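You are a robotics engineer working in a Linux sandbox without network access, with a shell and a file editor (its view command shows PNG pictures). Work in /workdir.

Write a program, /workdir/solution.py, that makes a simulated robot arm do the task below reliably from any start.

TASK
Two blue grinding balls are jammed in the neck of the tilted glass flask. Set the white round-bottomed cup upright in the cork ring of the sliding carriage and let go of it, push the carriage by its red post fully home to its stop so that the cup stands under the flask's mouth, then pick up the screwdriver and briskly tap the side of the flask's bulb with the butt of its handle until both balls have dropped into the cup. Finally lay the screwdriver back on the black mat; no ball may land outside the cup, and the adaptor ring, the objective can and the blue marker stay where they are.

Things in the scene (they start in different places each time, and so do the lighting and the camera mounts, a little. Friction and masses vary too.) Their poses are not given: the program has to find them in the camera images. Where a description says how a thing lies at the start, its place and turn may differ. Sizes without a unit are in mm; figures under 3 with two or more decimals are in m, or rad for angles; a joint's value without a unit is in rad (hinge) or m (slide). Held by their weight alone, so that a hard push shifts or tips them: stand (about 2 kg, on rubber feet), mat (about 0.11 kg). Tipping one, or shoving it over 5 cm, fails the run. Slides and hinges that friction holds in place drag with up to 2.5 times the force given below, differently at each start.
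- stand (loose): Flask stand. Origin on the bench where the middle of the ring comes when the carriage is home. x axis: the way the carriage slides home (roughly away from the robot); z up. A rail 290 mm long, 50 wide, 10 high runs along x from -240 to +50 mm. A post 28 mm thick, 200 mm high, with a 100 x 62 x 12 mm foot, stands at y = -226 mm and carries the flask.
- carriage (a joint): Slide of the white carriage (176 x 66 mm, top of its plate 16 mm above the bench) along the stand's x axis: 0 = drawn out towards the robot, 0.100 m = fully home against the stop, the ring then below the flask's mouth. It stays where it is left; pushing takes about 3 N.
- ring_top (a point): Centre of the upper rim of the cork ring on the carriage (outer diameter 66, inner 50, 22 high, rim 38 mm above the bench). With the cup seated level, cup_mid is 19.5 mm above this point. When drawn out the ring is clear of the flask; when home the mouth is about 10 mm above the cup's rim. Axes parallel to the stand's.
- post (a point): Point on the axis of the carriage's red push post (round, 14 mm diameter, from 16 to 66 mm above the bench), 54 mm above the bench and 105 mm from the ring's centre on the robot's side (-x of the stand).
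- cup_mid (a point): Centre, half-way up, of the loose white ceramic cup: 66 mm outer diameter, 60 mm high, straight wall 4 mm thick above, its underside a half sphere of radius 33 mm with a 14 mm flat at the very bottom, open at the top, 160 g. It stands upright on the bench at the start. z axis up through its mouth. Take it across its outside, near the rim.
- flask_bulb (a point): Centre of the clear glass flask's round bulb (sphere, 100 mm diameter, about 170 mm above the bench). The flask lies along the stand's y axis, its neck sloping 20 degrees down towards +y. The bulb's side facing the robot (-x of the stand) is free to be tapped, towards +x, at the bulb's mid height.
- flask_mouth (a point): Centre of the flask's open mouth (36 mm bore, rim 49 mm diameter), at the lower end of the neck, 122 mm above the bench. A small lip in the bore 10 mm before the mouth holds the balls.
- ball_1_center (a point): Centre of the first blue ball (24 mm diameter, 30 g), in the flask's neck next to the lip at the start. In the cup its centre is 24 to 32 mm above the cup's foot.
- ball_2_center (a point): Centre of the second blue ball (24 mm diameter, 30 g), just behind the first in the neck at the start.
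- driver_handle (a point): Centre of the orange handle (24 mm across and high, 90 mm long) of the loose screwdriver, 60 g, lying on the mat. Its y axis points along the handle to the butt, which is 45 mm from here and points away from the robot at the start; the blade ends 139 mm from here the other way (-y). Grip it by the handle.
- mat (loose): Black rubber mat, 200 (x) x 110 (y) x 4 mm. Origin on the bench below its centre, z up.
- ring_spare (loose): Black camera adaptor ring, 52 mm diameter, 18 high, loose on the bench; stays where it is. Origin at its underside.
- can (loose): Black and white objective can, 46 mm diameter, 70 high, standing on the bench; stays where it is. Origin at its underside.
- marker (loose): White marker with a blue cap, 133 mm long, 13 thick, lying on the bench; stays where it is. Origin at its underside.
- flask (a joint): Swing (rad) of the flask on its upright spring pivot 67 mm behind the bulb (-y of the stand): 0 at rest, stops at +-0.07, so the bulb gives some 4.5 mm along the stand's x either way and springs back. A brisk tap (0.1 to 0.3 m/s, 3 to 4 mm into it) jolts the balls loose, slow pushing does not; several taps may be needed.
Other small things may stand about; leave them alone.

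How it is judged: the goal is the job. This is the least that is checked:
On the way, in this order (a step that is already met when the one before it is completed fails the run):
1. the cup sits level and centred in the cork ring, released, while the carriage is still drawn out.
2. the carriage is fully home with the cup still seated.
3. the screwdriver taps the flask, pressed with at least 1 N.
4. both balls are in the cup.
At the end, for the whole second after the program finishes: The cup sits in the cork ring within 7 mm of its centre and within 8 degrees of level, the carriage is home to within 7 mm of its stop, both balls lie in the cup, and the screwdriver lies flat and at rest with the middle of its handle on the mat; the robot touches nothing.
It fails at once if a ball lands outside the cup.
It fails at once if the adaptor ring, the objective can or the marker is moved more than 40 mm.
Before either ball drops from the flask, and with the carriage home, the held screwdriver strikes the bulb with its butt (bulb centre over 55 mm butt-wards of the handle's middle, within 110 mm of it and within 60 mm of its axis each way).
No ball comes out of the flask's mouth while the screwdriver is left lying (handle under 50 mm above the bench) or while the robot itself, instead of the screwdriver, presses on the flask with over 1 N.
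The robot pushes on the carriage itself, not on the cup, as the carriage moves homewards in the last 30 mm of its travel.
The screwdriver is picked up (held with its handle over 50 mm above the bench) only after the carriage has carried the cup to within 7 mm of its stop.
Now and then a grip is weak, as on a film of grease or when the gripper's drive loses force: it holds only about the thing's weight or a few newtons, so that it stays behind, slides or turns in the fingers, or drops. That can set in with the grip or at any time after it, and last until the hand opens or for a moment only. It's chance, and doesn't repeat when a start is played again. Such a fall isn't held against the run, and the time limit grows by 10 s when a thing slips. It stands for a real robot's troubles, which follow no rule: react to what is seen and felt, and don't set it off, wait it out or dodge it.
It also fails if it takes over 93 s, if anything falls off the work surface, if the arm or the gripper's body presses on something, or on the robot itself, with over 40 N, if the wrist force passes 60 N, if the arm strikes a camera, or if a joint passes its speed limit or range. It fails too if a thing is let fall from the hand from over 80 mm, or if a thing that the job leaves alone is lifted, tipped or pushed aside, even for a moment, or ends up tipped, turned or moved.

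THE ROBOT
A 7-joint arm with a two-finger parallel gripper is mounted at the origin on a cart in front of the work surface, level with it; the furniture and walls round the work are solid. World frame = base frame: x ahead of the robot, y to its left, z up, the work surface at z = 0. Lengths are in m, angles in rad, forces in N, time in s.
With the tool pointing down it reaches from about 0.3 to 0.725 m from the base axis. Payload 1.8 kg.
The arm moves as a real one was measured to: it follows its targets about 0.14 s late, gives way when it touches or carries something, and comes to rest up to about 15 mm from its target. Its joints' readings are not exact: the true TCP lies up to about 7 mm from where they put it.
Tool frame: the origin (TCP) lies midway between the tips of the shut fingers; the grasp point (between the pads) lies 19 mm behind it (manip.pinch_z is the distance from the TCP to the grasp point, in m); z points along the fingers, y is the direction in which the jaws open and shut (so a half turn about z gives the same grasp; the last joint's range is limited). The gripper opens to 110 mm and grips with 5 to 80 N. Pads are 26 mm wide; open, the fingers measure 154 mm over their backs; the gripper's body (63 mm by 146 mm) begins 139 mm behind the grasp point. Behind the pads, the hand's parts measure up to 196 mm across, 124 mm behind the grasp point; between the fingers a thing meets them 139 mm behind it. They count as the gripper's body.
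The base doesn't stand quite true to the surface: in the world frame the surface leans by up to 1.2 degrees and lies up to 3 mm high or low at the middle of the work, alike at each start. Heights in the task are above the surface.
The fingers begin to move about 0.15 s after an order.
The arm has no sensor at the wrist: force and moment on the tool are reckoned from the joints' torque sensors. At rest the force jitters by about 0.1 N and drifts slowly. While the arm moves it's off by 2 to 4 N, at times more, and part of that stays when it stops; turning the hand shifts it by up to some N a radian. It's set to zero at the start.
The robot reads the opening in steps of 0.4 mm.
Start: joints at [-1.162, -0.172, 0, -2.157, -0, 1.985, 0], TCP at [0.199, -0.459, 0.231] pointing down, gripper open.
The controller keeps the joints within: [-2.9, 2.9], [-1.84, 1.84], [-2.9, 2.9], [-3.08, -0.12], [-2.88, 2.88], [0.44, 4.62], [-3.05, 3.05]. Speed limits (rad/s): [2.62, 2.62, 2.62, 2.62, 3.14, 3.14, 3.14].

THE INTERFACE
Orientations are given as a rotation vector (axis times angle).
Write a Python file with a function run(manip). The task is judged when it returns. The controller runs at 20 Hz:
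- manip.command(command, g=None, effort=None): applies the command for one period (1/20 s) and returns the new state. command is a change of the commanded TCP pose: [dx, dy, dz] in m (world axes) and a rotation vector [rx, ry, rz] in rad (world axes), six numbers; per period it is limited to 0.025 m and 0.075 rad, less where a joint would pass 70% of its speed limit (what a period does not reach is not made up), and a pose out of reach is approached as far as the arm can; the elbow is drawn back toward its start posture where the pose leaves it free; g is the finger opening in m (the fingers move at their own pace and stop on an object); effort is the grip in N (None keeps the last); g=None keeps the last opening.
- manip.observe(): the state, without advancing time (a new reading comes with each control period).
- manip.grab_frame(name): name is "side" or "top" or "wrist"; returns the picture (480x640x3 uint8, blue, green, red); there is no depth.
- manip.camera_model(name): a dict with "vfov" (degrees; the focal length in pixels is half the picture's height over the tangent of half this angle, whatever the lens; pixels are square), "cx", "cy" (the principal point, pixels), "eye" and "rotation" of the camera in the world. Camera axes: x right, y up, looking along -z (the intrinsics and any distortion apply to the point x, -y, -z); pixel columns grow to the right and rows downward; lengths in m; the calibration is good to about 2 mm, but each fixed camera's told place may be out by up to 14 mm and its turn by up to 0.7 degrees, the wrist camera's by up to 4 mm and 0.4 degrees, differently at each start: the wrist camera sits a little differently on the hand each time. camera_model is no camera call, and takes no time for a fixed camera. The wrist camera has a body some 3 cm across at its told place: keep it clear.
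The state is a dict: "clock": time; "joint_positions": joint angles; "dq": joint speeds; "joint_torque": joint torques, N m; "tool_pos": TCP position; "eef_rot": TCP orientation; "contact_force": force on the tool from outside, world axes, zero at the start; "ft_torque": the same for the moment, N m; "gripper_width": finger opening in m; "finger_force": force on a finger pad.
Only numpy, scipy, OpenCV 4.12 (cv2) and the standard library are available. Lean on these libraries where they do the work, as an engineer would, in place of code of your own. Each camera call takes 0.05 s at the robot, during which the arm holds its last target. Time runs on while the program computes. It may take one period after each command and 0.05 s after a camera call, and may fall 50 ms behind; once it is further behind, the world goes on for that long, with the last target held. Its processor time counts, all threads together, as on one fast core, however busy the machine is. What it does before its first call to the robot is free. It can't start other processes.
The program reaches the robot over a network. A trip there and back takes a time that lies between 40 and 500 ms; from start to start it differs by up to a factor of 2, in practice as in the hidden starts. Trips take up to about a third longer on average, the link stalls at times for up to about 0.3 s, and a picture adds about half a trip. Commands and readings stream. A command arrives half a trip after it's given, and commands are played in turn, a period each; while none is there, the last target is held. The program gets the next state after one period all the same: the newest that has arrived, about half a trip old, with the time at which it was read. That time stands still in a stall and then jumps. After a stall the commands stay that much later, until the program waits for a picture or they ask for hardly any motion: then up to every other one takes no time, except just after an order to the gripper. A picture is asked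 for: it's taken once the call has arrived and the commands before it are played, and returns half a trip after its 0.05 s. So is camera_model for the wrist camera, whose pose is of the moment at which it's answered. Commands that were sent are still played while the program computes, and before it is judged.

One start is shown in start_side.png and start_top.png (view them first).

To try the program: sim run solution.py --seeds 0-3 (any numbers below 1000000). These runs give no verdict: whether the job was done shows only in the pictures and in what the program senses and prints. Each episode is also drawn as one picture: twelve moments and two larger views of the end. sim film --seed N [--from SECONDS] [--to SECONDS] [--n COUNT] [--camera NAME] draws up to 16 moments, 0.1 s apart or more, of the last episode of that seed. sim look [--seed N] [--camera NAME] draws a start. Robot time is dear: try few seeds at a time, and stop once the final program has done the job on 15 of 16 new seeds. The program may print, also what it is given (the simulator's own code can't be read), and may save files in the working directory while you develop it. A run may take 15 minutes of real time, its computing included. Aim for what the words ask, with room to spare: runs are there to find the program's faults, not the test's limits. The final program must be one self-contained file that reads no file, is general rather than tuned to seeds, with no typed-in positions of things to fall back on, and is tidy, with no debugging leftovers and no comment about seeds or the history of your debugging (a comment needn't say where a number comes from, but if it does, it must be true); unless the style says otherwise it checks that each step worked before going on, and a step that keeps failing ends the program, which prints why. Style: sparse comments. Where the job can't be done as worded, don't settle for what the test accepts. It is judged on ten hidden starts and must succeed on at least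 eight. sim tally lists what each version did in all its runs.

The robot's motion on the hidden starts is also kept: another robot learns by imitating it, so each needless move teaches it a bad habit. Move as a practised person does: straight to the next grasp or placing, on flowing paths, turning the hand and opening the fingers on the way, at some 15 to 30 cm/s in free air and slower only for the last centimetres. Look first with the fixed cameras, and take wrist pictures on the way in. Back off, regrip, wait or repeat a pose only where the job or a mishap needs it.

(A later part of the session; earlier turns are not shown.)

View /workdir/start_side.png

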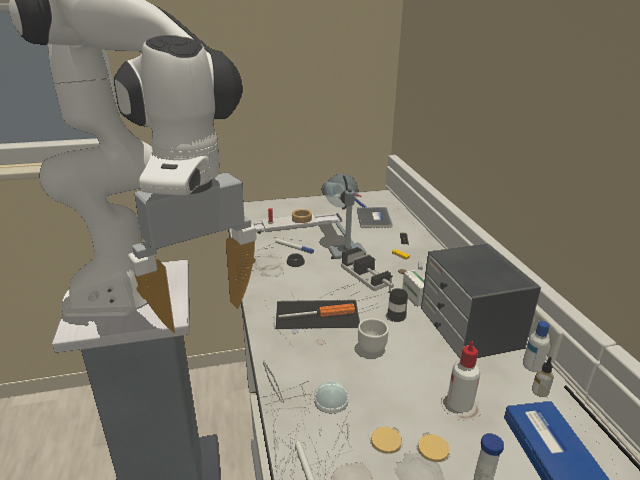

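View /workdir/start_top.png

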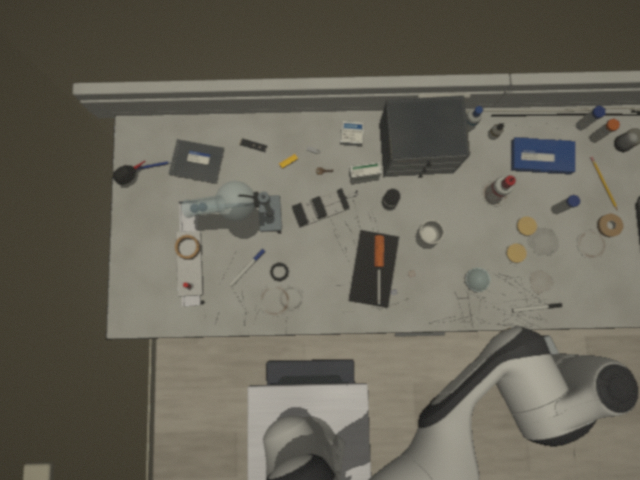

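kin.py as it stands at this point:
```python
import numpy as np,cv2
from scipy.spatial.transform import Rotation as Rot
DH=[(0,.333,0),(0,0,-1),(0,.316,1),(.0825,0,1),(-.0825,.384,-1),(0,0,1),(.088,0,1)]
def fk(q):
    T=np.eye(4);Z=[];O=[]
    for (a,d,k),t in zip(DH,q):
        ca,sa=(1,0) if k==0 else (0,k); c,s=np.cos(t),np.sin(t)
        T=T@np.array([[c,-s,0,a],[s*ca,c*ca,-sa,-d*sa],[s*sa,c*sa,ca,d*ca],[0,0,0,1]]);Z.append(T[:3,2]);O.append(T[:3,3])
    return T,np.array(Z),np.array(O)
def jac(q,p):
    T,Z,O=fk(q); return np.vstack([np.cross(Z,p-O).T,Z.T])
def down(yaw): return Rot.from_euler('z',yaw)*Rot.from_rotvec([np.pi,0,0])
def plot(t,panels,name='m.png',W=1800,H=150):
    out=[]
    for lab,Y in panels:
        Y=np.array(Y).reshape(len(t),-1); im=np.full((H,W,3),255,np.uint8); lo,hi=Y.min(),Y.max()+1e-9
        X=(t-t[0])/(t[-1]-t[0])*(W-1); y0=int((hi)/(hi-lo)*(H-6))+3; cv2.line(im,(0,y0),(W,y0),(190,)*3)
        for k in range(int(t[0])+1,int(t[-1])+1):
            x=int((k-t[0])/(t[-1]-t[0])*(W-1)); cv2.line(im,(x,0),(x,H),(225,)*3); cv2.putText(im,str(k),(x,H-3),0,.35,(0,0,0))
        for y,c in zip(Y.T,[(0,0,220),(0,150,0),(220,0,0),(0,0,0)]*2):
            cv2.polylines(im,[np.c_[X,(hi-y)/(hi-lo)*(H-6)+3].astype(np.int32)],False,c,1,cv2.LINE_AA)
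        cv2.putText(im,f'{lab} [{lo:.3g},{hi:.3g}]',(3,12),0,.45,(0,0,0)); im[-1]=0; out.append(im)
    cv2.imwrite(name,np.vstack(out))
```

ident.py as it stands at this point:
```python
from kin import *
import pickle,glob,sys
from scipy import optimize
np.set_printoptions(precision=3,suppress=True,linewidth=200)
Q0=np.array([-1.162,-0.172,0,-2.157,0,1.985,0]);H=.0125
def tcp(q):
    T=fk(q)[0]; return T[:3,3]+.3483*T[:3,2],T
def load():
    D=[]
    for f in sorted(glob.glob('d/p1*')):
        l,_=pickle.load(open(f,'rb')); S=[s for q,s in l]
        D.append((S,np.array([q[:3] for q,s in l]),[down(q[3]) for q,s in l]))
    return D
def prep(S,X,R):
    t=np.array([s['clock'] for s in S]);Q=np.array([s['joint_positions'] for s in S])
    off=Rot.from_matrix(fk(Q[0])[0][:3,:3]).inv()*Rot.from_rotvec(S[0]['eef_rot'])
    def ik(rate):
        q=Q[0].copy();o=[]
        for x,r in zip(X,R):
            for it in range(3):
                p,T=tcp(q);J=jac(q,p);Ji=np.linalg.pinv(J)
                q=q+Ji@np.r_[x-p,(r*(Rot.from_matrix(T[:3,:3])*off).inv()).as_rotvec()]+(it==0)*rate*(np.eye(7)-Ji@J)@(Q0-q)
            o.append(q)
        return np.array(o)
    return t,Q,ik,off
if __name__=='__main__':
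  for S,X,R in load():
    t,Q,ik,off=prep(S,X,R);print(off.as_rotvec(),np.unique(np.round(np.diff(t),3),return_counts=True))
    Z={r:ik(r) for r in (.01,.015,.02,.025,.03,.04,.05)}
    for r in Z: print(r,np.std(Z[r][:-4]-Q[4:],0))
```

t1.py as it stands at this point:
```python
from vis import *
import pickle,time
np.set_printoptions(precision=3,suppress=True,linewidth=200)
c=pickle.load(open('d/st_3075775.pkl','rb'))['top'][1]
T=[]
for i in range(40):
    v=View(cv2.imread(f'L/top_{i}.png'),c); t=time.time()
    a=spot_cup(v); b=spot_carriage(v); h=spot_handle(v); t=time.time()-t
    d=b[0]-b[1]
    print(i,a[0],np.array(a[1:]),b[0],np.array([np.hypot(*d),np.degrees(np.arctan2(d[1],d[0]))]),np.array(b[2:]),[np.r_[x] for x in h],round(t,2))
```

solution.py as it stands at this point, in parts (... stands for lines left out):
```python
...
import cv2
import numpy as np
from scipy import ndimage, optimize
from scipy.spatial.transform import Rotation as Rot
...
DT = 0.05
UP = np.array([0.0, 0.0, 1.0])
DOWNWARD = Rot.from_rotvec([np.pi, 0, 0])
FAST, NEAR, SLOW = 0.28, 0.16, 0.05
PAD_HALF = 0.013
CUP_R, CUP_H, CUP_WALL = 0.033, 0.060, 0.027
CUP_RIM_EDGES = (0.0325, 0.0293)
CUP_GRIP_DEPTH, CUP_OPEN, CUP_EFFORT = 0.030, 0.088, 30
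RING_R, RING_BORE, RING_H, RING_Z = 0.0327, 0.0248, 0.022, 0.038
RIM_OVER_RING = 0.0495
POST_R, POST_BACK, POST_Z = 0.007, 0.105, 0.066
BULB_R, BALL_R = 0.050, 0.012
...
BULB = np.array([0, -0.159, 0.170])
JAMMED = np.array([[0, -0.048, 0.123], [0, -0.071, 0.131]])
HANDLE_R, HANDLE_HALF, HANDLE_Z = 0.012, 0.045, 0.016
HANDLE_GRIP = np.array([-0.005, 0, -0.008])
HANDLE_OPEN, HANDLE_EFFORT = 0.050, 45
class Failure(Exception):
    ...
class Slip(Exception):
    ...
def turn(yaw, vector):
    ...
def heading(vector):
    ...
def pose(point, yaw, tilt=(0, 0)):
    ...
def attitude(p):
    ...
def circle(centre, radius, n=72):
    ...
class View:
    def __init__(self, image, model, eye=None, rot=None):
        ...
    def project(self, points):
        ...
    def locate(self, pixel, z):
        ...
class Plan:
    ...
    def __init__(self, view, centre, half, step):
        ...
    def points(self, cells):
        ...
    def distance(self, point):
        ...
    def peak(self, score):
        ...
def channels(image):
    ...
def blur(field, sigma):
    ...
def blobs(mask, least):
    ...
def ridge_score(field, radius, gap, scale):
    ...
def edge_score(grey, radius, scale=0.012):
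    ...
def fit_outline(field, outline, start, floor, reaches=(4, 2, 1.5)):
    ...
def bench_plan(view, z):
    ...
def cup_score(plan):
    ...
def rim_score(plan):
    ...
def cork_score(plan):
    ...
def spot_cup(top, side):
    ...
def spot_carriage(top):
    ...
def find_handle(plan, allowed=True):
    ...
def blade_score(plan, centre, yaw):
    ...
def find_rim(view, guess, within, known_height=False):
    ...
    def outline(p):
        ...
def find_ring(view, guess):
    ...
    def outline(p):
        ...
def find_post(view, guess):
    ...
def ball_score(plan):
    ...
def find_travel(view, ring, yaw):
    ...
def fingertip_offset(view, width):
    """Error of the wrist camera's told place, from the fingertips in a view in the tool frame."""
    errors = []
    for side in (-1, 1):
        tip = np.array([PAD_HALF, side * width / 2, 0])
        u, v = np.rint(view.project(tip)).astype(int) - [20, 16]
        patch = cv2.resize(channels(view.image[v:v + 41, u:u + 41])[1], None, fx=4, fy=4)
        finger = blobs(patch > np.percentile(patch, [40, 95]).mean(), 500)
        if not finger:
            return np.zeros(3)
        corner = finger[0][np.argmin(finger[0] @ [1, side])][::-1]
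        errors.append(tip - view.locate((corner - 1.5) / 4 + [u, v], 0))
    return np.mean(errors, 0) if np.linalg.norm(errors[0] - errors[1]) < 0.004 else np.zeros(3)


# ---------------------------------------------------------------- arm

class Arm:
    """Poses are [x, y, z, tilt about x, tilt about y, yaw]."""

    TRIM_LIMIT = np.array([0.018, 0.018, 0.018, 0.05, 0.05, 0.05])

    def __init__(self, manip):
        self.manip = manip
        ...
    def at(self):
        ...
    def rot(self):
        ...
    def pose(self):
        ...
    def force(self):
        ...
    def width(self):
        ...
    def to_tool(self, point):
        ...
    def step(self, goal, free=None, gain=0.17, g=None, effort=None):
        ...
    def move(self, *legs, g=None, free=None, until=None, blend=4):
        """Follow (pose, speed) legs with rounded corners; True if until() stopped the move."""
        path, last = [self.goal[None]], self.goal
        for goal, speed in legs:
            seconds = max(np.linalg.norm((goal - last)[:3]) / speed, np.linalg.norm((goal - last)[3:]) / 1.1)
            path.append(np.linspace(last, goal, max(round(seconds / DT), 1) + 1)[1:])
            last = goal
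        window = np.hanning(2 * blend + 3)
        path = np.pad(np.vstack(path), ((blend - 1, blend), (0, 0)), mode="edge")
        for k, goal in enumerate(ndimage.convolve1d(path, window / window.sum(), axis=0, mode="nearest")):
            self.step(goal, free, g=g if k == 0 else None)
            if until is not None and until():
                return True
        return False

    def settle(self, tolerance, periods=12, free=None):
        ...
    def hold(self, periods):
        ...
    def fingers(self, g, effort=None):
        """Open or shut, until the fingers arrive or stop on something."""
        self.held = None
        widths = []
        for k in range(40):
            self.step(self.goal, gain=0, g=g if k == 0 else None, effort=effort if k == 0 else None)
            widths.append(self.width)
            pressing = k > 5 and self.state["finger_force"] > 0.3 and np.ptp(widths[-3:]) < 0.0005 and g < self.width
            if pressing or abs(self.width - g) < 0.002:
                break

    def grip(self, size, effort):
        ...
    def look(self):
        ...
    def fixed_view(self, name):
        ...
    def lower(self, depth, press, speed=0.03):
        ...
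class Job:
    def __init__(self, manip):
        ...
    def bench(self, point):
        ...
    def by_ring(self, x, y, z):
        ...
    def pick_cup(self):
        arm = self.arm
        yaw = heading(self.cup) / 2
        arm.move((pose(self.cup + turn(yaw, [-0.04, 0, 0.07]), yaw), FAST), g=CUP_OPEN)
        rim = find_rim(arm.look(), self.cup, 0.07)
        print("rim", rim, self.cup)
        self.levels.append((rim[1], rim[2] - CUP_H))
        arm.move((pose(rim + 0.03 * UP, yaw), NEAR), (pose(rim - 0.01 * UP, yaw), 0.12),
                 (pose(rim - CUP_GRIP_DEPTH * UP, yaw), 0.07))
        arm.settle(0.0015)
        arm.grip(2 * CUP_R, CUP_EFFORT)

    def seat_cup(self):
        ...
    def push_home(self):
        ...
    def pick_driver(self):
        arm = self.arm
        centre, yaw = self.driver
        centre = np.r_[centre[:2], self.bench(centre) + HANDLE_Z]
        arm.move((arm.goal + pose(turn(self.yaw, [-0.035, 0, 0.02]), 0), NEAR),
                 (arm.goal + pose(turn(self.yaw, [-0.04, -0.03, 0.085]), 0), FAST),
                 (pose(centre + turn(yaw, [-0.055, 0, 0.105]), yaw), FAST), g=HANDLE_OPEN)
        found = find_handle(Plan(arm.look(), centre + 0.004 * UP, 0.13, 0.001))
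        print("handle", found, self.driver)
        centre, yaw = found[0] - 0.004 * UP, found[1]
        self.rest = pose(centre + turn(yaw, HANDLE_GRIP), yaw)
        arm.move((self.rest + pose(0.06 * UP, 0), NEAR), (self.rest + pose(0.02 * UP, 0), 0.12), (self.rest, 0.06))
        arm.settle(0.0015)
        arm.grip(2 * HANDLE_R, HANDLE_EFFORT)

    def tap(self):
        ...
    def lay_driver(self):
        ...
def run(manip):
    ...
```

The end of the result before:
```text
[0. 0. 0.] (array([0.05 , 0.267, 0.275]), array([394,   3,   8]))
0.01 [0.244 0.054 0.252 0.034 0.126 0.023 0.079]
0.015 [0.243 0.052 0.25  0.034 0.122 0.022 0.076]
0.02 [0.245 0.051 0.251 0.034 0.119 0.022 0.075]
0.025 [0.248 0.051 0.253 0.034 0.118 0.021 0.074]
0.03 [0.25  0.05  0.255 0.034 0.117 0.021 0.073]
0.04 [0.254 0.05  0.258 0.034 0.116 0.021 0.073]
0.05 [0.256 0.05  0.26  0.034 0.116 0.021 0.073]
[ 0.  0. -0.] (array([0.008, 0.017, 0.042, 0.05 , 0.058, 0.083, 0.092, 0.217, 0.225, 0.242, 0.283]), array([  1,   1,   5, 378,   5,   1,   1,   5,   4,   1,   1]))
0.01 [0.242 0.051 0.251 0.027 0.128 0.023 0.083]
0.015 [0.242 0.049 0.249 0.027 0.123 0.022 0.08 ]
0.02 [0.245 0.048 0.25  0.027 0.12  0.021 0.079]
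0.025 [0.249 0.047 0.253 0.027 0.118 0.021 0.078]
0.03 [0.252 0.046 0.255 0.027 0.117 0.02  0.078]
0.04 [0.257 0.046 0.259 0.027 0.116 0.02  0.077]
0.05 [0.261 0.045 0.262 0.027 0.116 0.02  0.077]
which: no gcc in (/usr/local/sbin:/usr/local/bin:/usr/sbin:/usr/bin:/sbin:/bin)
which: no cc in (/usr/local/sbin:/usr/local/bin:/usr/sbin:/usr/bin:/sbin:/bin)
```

```bash
cd /workdir; sed -i 's/@(Q0-q)/@((Q0-q)*W)/; s/^def tcp/W=np.array([0,0,1,0,0,0,0])\ndef tcp/; s/(.01,.015,.02,.025,.03,.04,.05)/(.02,.03,.04,.05,.06,.08,.1)/' ident.py; python3 ident.py
```

```text
[0. 0. 0.] (array([0.05 , 0.267, 0.275]), array([394,   3,   8]))
0.02 [0.041 0.03  0.044 0.034 0.027 0.016 0.017]
0.03 [0.012 0.029 0.013 0.034 0.017 0.016 0.015]
0.04 [0.017 0.029 0.015 0.034 0.014 0.015 0.017]
0.05 [0.033 0.029 0.031 0.034 0.014 0.015 0.018]
0.06 [0.045 0.029 0.043 0.034 0.015 0.015 0.019]
0.08 [0.063 0.029 0.061 0.034 0.016 0.015 0.02 ]
0.1 [0.074 0.029 0.073 0.034 0.017 0.015 0.021]
[ 0.  0. -0.] (array([0.008, 0.017, 0.042, 0.05 , 0.058, 0.083, 0.092, 0.217, 0.225, 0.242, 0.283]), array([  1,   1,   5, 378,   5,   1,   1,   5,   4,   1,   1]))
0.02 [0.044 0.024 0.048 0.026 0.026 0.015 0.018]
0.03 [0.014 0.023 0.015 0.026 0.016 0.014 0.014]
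0.04 [0.016 0.023 0.014 0.026 0.014 0.014 0.015]
0.05 [0.032 0.023 0.03  0.026 0.014 0.014 0.016]
0.06 [0.045 0.023 0.043 0.026 0.015 0.014 0.017]
0.08 [0.063 0.023 0.062 0.026 0.015 0.014 0.018]
0.1 [0.075 0.023 0.074 0.026 0.016 0.014 0.018]
```

```bash
cd /workdir; cat > ident2.py <<'E'
from ident import *
D=load();l,G,P=pickle.load(open('d/id_a.pkl','rb'));s0=P[0][3]
X=s0['tool_pos']+np.cumsum([c[:3] for c,_,_ in l],0);R=[];r=Rot.from_rotvec(s0['eef_rot'])
for c,_,_ in l: r=Rot.from_rotvec(c[3:])*r;R.append(r)
D.append(([s for _,_,s in l],X,R))
segs=[]
for k,a,b,w in [(0,0,99,0),(2,0,4.6,0),(2,19,23.3,0),(2,30.8,35.4,.6)]:
    t,Q,ik,_=prep(*D[k]);Z=ik(.035);m=(t>a)&(t<b)
    T=np.arange(t[m][0],t[m][-1],H);Qi=np.array([np.interp(T,t,q) for q in Q.T]).T
    Jf=np.array([jac(q,fk(q)[0][:3,3]+.107*fk(q)[0][:3,2]) for q in Qi]);Jt=np.array([jac(q,tcp(q)[0]) for q in Qi])
    v0=D[k][0][np.argmax(m)]['dq']
    segs.append((t,Z,T,Qi,Jf,Jt,w,v0))
p0=np.r_[[40,30,50,25,35,25,10],[4,6,5,5,3,2,1],400,15,37,2,[.5,.8,.5,.8,.5,.4,.4],[.7,.7,.4,.3,.1,.1,.1],3,.05]
def sim(L):
    p=p0*np.exp(L[:,:len(p0)]);B=len(L);out=[];I=np.eye(7)
    for n,(t,Z,T,Qi,Jf,Jt,w,v0) in enumerate(segs):
        d=.06+.05*L[:,len(p0)+n];U=np.stack([np.interp(T[None]-d[:,None],t,z) for z in Z.T],-1)
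        q=np.tile(Qi[0],(B,1));v=np.tile(v0,(B,1));fr=v*0;E=[]
        for i in range(len(T)):
            A=Jf[i,:3].T@Jf[i,:3];C=Jf[i,3:].T@Jf[i,3:]
            mk=lambda dg,a,c:dg[:,:,None]*I+a[:,None,None]*A+c[:,None,None]*C
            K=mk(p[:,:7],p[:,14],p[:,15]);Dm=mk(p[:,7:14],p[:,16],p[:,17]);M=mk(p[:,25:32],p[:,32],p[:,33])
            W=np.linalg.inv(M/H+Dm)
            v=(W@(M@v[...,None]/H+K@(U[:,i]-q)[...,None]+(fr-w*Jt[i,2])[...,None]))[...,0]
            for it in range(3):
                for j in range(7):
                    nf=np.clip(fr[:,j]-v[:,j]/W[:,j,j],-p[:,18+j],p[:,18+j]);v=v+W[:,:,j]*(nf-fr[:,j])[:,None];fr[:,j]=nf
            if i%4==0:E.append((q-Qi[i])@Jt[i].T*[1e3,1e3,1e3,150,150,100])
            q=q+H*v
        out.append(np.stack(E,1))
    return out
def res(L): return np.hstack([np.concatenate(sim(L),1).reshape(len(L),-1),L*2])
x=np.zeros(len(p0)+len(segs));x[-1]=3
def J(x):
    r=res(np.vstack([x,x+.01*np.eye(len(x))]));return (r[1:]-r[0]).T/.01
print([o[0].std(0) for o in sim(x[None])])
x=optimize.least_squares(lambda x:res(x[None])[0],x,J,max_nfev=30,loss='soft_l1').x
print([o[0].std(0) for o in sim(x[None])]);p=p0*np.exp(x[:len(p0)]);print(*np.split(p,[7,14,18,25,32]),.06+.05*x[len(p0):],sep='\n');np.save('d/par.npy',p)
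E
time python3 ident2.py
```

```text
[array([3.935, 3.69 , 1.926, 0.836, 0.48 , 0.612]), array([1.763, 1.647, 1.649, 0.437, 0.272, 0.329]), array([1.611, 2.732, 1.973, 0.722, 0.349, 0.223]), array([3.452, 1.063, 1.477, 0.201, 0.472, 0.382])]
[array([1.085, 0.736, 2.002, 0.283, 0.236, 0.157]), array([0.753, 0.585, 1.357, 0.153, 0.135, 0.244]), array([0.978, 0.498, 2.131, 0.258, 0.274, 0.109]), array([1.212, 0.385, 0.99 , 0.126, 0.304, 0.131])]
[34.429 10.357 41.829 21.048 19.874  8.198  8.668]
[6.081 2.193 6.412 4.305 1.331 0.635 1.105]
[118.094   6.494   9.592   1.04 ]
[0.485 0.361 0.312 0.743 0.473 0.151 0.248]
[0.277 0.367 0.214 0.243 0.097 0.061 0.073]
[1.83  0.029]
[0.069 0.045 0.048 0.283]

real	0m38.623s
user	0m46.893s
sys	0m0.114s
```

```bash
cd /workdir; python3 - <<'E'
s=open('ident2.py').read()
s=s.replace("segs.append((t,Z,T,Qi,Jf,Jt,w,v0))","Tq=np.array([np.interp(T,t,q) for q in np.array([s['joint_torque'] for s in D[k][0]]).T]).T;Tq=ndimage.gaussian_filter1d(Tq,12,axis=0);segs.append((t,Z,T,Qi,Jf,Jt,w,v0,Tq))")
s=s.replace("(t,Z,T,Qi,Jf,Jt,w,v0) in","(t,Z,T,Qi,Jf,Jt,w,v0,Tq) in").replace("from ident import *","from ident import *\nfrom scipy import ndimage")
s=s.replace("400,15,37,2,","600,15,37,2,").replace(",3,.05]",",3,.05,.01,.01,[1]*11]")
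s=s.replace("A=Jf[i,:3].T@Jf[i,:3];","Jx=Jf[i,:3]+L[:,36,None,None]*.5*(Jt[i,:3]-Jf[i,:3]);A=Jx.transpose(0,2,1)@Jx;F=p[:,18:25].copy();F[:,[1,3]]+=p[:,34:36]*abs(Tq[i,[1,3]]);bias=.3*L[:,37:44];bias[:,[1,3,5]]+=.03*L[:,44:47]*(Tq[i]-s0['joint_torque'])[[1,3,5]];")
s=s.replace("-p[:,18+j],p[:,18+j]","-F[:,j],F[:,j]").replace("(fr-w*","(fr+bias-w*")
s=s.replace("[7,14,18,25,32]),","[7,14,18,25,32,34,36])[:-1],x[36:47],")
s+="\no=sim(x[None]);E=np.concatenate(o,1)[0];plot(np.arange(len(E))*.05,[('e',E[:,:3]),('r',E[:,3:])],H=300)\n"
open('ident3.py','w').write(s)
E
python3 ident3.py
```

View /workdir/m.png

```text
[array([6.594, 6.209, 2.571, 0.91 , 0.677, 0.78 ]), array([4.582, 2.921, 3.138, 0.693, 0.416, 0.441]), array([1.854, 6.875, 3.095, 0.844, 0.39 , 0.286]), array([4.83 , 1.705, 1.762, 0.364, 0.588, 0.585])]
[array([0.43 , 0.801, 0.439, 0.15 , 0.156, 0.132]), array([0.405, 0.64 , 0.265, 0.112, 0.196, 0.117]), array([0.486, 0.499, 0.279, 0.297, 0.127, 0.118]), array([1.108, 0.307, 0.232, 0.06 , 0.088, 0.114])]
[21.808 23.953 55.942 18.948 27.216 16.291  8.158]
[3.443 5.338 5.186 4.04  1.716 1.519 0.963]
[279.929  12.062  28.059   1.719]
[0.632 1.058 0.504 0.533 0.701 0.25  0.303]
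[0.185 0.731 0.284 0.075 0.091 0.084 0.066]
[3.301 0.013]
[0.001 0.005]
[-0.119 -0.009  2.893  0.73  -1.019 -0.149 -0.029 -0.045 -0.324 -0.3   -0.018]
[0.083 0.059 0.062 0.292]
```

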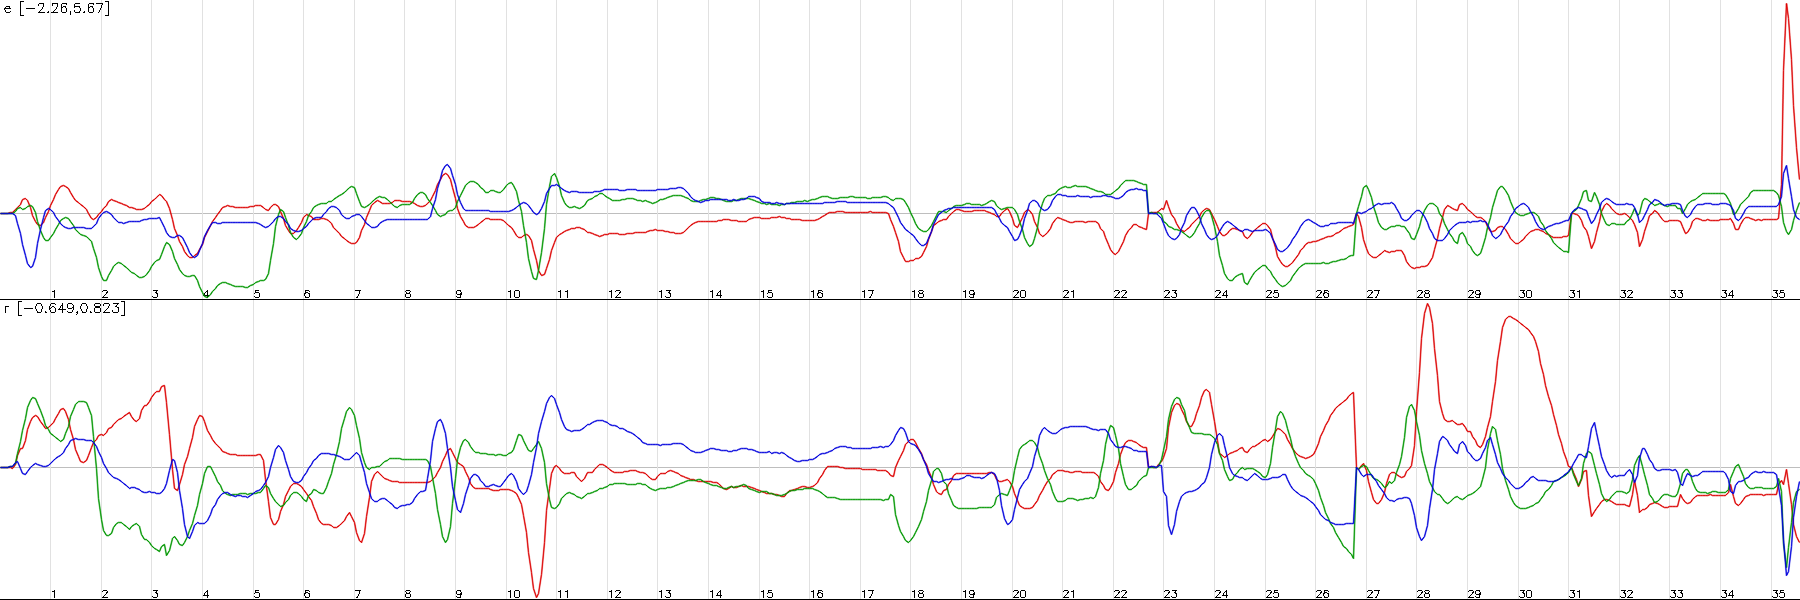

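```bash
cd /workdir; sed -e 's/L\[:,36,None,None\]\*.5/L[:,36,None,None]*0/; s/F\[:,\[1,3\]\]+=[^;]*;//; s/bias\[:,\[1,3,5\]\]+=[^;]*;//; s/30.8,35.4/30.8,34.8/' ident3.py > ident4.py; python3 ident4.py
```

```text
[array([7.079, 6.327, 2.777, 0.862, 0.653, 0.781]), array([4.404, 3.15 , 3.064, 0.655, 0.407, 0.441]), array([2.373, 6.692, 3.435, 0.844, 0.428, 0.285]), array([4.949, 1.671, 1.975, 0.347, 0.626, 0.55 ])]
[array([0.48 , 0.801, 0.466, 0.153, 0.164, 0.147]), array([0.514, 0.69 , 0.237, 0.092, 0.194, 0.141]), array([0.447, 0.559, 0.288, 0.301, 0.11 , 0.12 ]), array([0.177, 0.279, 0.129, 0.054, 0.056, 0.066])]
[23.855 29.58  59.774 18.91  27.938 20.867  8.646]
[4.281 6.427 6.314 4.225 1.548 1.937 1.037]
[281.583  12.924  27.062   1.846]
[0.629 1.184 0.512 0.685 0.745 0.315 0.315]
[0.181 0.86  0.22  0.069 0.088 0.128 0.068]
[3.438 0.018]
[0.01 0.01]
[-0.    -0.008  3.357  0.627 -0.989 -0.156  0.055 -0.045 -0.    -0.     0.   ]
[0.083 0.06  0.062 0.293]
```

```bash
cd /workdir; cat > arm_new.txt <<'E'
# ---------------------------------------------------------------- arm

# Modified DH rows: a, d, sin(alpha).
LINKS = [(0, 0.333, 0), (0, 0, -1), (0, 0.316, 1), (0.0825, 0, 1), (-0.0825, 0.384, -1), (0, 0, 1), (0.088, 0.107, 1)]
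# Fitted to recorded motion of this arm: seven joint terms, then the flange's linear and angular term.
STIFFNESS = ([23.9, 29.6, 59.8, 18.9, 27.9, 20.9, 8.6], 282, 12.9)
DAMPING = ([4.28, 6.43, 6.31, 4.23, 1.55, 1.94, 1.04], 27.1, 1.85)
INERTIA = ([0.18, 0.86, 0.22, 0.07, 0.09, 0.13, 0.07], 3.44, 0.018)
FRICTION = np.array([0.63, 1.18, 0.51, 0.69, 0.75, 0.32, 0.32])
SAG = np.array([0, 1.01, 0.19, -0.30, -0.05, 0.02, 0])
ELBOW_RATE = 0.7


def jacobians(joints, tcp):
    """Jacobians of the TCP and of the flange."""
    T, axes, origins = np.eye(4), [], []
    for (a, d, sa), q in zip(LINKS, joints):
        ca, c, s = 1 - abs(sa), np.cos(q), np.sin(q)
        T = T @ [[c, -s, 0, a], [s * ca, c * ca, -sa, -d * sa], [s * sa, c * sa, ca, d * ca], [0, 0, 0, 1]]
        axes.append(T[:3, 2])
        origins.append(T[:3, 3])
    return [np.c_[np.cross(axes, point - np.array(origins)), axes].T for point in (tcp, T[:3, 3])]


class Arm:
    """Poses are [x, y, z, tilt about x, tilt about y, yaw]."""

    def __init__(self, manip):
        self.manip = manip
        self.state = manip.observe()
        self.sent = self.start = self.pose
        self.rebase(self.pose)
        self.slide, self.drift = np.zeros(7), np.zeros(6)
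        self.late, self.held, self.weight = 0.0, None, 0.0
        self.camera = manip.camera_model("wrist")
        self.camera_rot = self.rot.inv() * Rot.from_rotvec(self.camera["rotation"])
        self.camera_at = self.to_tool(self.camera["eye"])
        view = View(manip.grab_frame("wrist"), self.camera, self.camera_at, self.camera_rot)
        self.camera_at = self.camera_at + fingertip_offset(view, self.width)

    @property
    def at(self):
        return np.array(self.state["tool_pos"])

    @property
    def rot(self):
        return Rot.from_rotvec(self.state["eef_rot"])

    @property
    def pose(self):
        yaw, *tilt = (self.rot * DOWNWARD.inv()).as_euler("zxy")
        return pose(self.at, yaw, tilt)

    @property
    def goal(self):
        return self.goals[-1]

    @property
    def force(self):
        return np.array(self.state["contact_force"])

    @property
    def width(self):
        return self.state["gripper_width"]

    def to_tool(self, point):
        return self.rot.inv().apply(point - self.at)

    def rebase(self, goal):
        self.goals = [goal] * 14

    def step(self, goal, free=None, servo=True, g=None, effort=None):
        """One period along the path. The target leads it by what the soft, sticky joints need;
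        the remaining error is fed back, except along the direction free."""
        J, flange = jacobians(self.state["joint_positions"], self.at)
        K, D, M = (np.diag(own) + flange.T * np.repeat(rest, 3) @ flange for own, *rest in (STIFFNESS, DAMPING, INERTIA))
        inverse, now = np.linalg.pinv(J), self.pose
        due = np.array(self.goals[-4 - int(self.late):-2])
        error = servo * (np.clip(now, due.min(0), due.max(0)) - now) / (1 + self.late / 3)
        if free is not None:
            error[:3] -= free * (error[:3] @ free)
        self.drift = np.clip(0.97 * self.drift + 0.1 * error, -0.003, 0.003) if servo else self.drift

        before, middle = self.goals[-2:]
        elbow = (inverse @ J - np.eye(7))[:, 2] * ELBOW_RATE * self.state["joint_positions"][2]
        speed = inverse @ ((goal - before) / (2 * DT) + 2.0 * error) + elbow
        acceleration = inverse @ (goal - 2 * middle + before) / DT ** 2
        self.slide += np.clip(np.tanh(speed / 0.012) - self.slide, -0.8, 0.8)
        torque = M @ acceleration + D @ speed + 0.9 * FRICTION * self.slide - SAG + J[2] * self.weight
        change = middle + self.drift + J @ np.linalg.solve(K, torque) - self.sent
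        # Stay inside the controller's limits, since it does not make up what it cuts off.
        change /= max(1, np.linalg.norm(change[:3]) / 0.024, np.linalg.norm(change[3:]) / 0.07,
                      abs(inverse @ change).max() / 0.08)

        target, clock = self.sent + change, self.state["clock"]
        twist = (attitude(target) * attitude(self.sent).inv()).as_rotvec()
        self.state = self.manip.command(np.r_[change[:3], twist], g, effort)
        self.sent, self.goals = target, self.goals[1:] + [goal]
        if self.state["clock"] == clock:
            self.late = min(self.late + 1, 8)
        elif np.linalg.norm(change) < 0.001:
            self.late = max(self.late - 0.5, 0)
        if self.held is not None and self.width < self.held - 0.005:
            self.held, self.weight = None, 0.0
            raise Slip

    def move(self, *legs, g=None, free=None, until=None, blend=4):
        """Follow (pose, speed) legs with rounded corners; True if until() stopped the move."""
        path, last = [self.goal[None]], self.goal
        for goal, speed in legs:
            seconds = max(np.linalg.norm((goal - last)[:3]) / speed, np.linalg.norm((goal - last)[3:]) / 1.0)
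            path.append(np.linspace(last, goal, max(round(seconds / DT), 1) + 1)[1:])
            last = goal
        window = np.hanning(2 * blend + 3)
        path = np.pad(np.vstack(path), ((blend - 1, blend), (0, 0)), mode="edge")
        for k, goal in enumerate(ndimage.convolve1d(path, window / window.sum(), axis=0, mode="nearest")):
            self.step(goal, free, g=g if k == 0 else None)
            if until is not None and until():
                return True
        return False

    def settle(self, tolerance, periods=12, free=None):
        for _ in range(periods):
            error = self.goal[:3] - self.at
            if np.linalg.norm(error if free is None else np.cross(error, free)) < tolerance:
                break
            self.step(self.goal, free)

    def hold(self, periods, servo=True):
        for _ in range(periods):
            self.step(self.goal, servo=servo)

    def fingers(self, g, effort=None):
        """Open or shut, until the fingers arrive or stop on something."""
        self.held, self.weight = None, 0.0
        widths = []
        for k in range(40):
            self.step(self.goal, UP, g=g if k == 0 else None, effort=effort if k == 0 else None)
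            widths.append(self.width)
            pressing = k > 4 and g < self.width and self.state["finger_force"] > 0.1 and np.ptp(widths[-2:]) < 0.0005
            if pressing or abs(self.width - g) < 0.003:
                break

    def grip(self, size, effort, weight):
        self.fingers(0.0, effort)
        if abs(self.width - size) > 0.006:
            raise Slip
        self.held, self.weight = self.width, weight

    def look(self):
        for _ in range(10):
            before, clock = self.at, self.state["clock"]
            self.step(self.goal)
            if self.state["clock"] > clock and np.linalg.norm(self.at - before) < 0.0008:
                break
        image = self.manip.grab_frame("wrist")
        self.state, self.late = self.manip.observe(), 0.0
        self.rebase(self.goal)
        return View(image, self.camera, self.at + self.rot.apply(self.camera_at), self.rot * self.camera_rot)

    def fixed_view(self, name):
        return View(self.manip.grab_frame(name), self.manip.camera_model(name))

    def lower(self, depth, press):
        """Go down by at most depth, until the load is taken with press newtons."""
        before = self.force[2]
        landed = self.move((self.goal - pose(depth * UP, 0), 0.03), free=UP, blend=1,
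                           until=lambda: self.force[2] - before > press)
        self.rebase(np.r_[self.goal[:2], self.at[2] - 0.001, self.goal[3:]])
        return landed


E
python3 - <<'E'
s=open('solution.py').read()
a=s.index('# '+'-'*64+' arm');b=s.index('# '+'-'*64+' job')
s=s[:a]+open('arm_new.txt').read()+s[b:]
s=s.replace("2 * CUP_R, CUP_EFFORT)","2 * CUP_R, CUP_EFFORT, 1.6)").replace("2 * HANDLE_R, HANDLE_EFFORT)","2 * HANDLE_R, HANDLE_EFFORT, 0.6)")
open('solution.py','w').write(s)
E
cat > fake.py <<'E'
import solution as S,pickle
from solution import *
from kin import fk,plot
np.set_printoptions(precision=1,suppress=True,linewidth=200)
d0=pickle.load(open('d/st_3075775.pkl','rb'))
class Fake:
    def __init__(s,delay=.07,fs=1):
        s.q=d0['s']['joint_positions'].copy();s.qd=s.q.copy();s.v=np.zeros(7);s.fr=s.v*0;s.t=0;s.x=d0['s']['tool_pos'].copy();s.r=Rot.from_rotvec(d0['s']['eef_rot']);s.U=[(0,s.qd)];s.delay=delay;s.F=FRICTION*fs;s.fine=[]
    def tcp(s,q):
        T=fk(q)[0];return T[:3,3]+.3483*T[:3,2],Rot.from_matrix(T[:3,:3])
    def observe(s):
        p,r=s.tcp(s.q);return dict(d0['s'],clock=s.t,joint_positions=s.q.copy(),tool_pos=p,eef_rot=r.as_rotvec())
    def camera_model(s,n): return d0[n][1]
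    def grab_frame(s,n): return d0[n][0]
    def command(s,c,g=None,e=None):
        s.x=s.x+c[:3];s.r=Rot.from_rotvec(c[3:])*s.r;q=s.qd
        for it in range(3):
            p,r=s.tcp(q);J=jacobians(q,p)[0];Ji=np.linalg.pinv(J);q=q+Ji@np.r_[s.x-p,(s.r*r.inv()).as_rotvec()]-(it==0)*.035*(np.eye(7)-Ji@J)[:,2]*q[2]
        if abs(q-s.qd).max()>.0917: print('LIMIT',abs(q-s.qd).max())
        s.qd=q;s.U=s.U[-12:]+[(s.t+.05,q)];H=.00625;J,f=jacobians(s.q,s.tcp(s.q)[0])
        K,D,M=(np.diag(o)+f.T*np.repeat(r,3)@f for o,*r in (STIFFNESS,DAMPING,INERTIA));W=np.linalg.inv(M/H+D)
        for i in range(8):
            u=np.array([np.interp(s.t-s.delay,[a for a,_ in s.U],[b[j] for _,b in s.U]) for j in range(7)])
            v=W@(M@s.v/H+K@(u-s.q)+s.fr+SAG)
            for it in range(3):
                for j in range(7):
                    nf=np.clip(s.fr[j]-v[j]/W[j,j],-s.F[j],s.F[j]);v=v+W[:,j]*(nf-s.fr[j]);s.fr[j]=nf
            s.v=v;s.q=s.q+H*v;s.t+=H;s.fine.append(s.tcp(s.q)[0])
        return s.observe()
if __name__=='__main__':
  pan=[]
  for dl,fs in ((.07,1),(.05,.85),(.11,1.2)):
    m=Fake(dl,fs);a=Arm(m);L=[];st=a.step
    def step(*x,**k): st(*x,**k);L.append(np.r_[a.at-(a.goals[-3]*.6+a.goals[-4]*.4)[:3],(a.sent-a.goals[-2])[:3]])
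    a.step=step
    for legs in ([([.45,-.4,.13],.28)],[([.49,-.4,.09],.16),([.49,-.4,.05],.12),([.49,-.4,.03],.07)],[([.49,-.4,.135],.22),([.45,.06,.135],.28),([.47,.34,.13],.28)],[([.515,.345,.10],.16),([.515,.345,.07],.07)]):
        a.move(*[(pose(p,0),v) for p,v in legs])
        for k in range(3): a.hold(3);print(1e3*(a.at-a.goal[:3]),end=' ')
        print()
    L=np.array(L);pan+=[('e',L[:,:3]),('u',L[:,3:])]
  plot(np.arange(len(L))*.05,pan)
E
python3 fake.py
```

View /workdir/m.png

```text
[-0.5  1.5  0.2] [-0.7  1.2  0.1] [-1.3  0.7 -0. ] 
[0.7 0.8 0.8] [0.3 0.5 0.7] [-0.   0.1  0.6] 
[-0.   0.3 -1.3] [ 0.4 -0.7 -2. ] [ 0.6 -1.1 -2. ] 
[ 0.3 -0.6  0.7] [ 0.4 -1.2  0.1] [-0.1 -0.8 -0.4] 
[ 0.4  0.4 -0.2] [ 0.  -0.  -0.3] [-0.5 -0.5 -0.5] 
[0.6 0.9 0.3] [0.3 0.6 0.2] [-0.1  0.2  0.1] 
[ 0.2 -0.3 -1.5] [ 0.1 -0.4 -1.5] [ 0.3 -0.2 -0.4] 
[-0.4 -0.4 -0.4] [-0.6 -0.7 -0.9] [-0.9 -0.8 -1.3] 
[ 1.8  3.1 -1.7] [ 1.7  2.7 -1.6] [ 0.4  1.3 -1.7] 
[ 0.7  0.5 -0.2] [ 0.6  0.4 -0.2] [ 0.3  0.1 -0.3] 
[-0.4  3.4 -1.3] [ 0.3  2.1 -2. ] [ 1.5  0.2 -2.7] 
[ 0.9  1.5 -1.2] [ 1.3  0.6 -1.7] [ 1.9 -0.5 -2. ]
```

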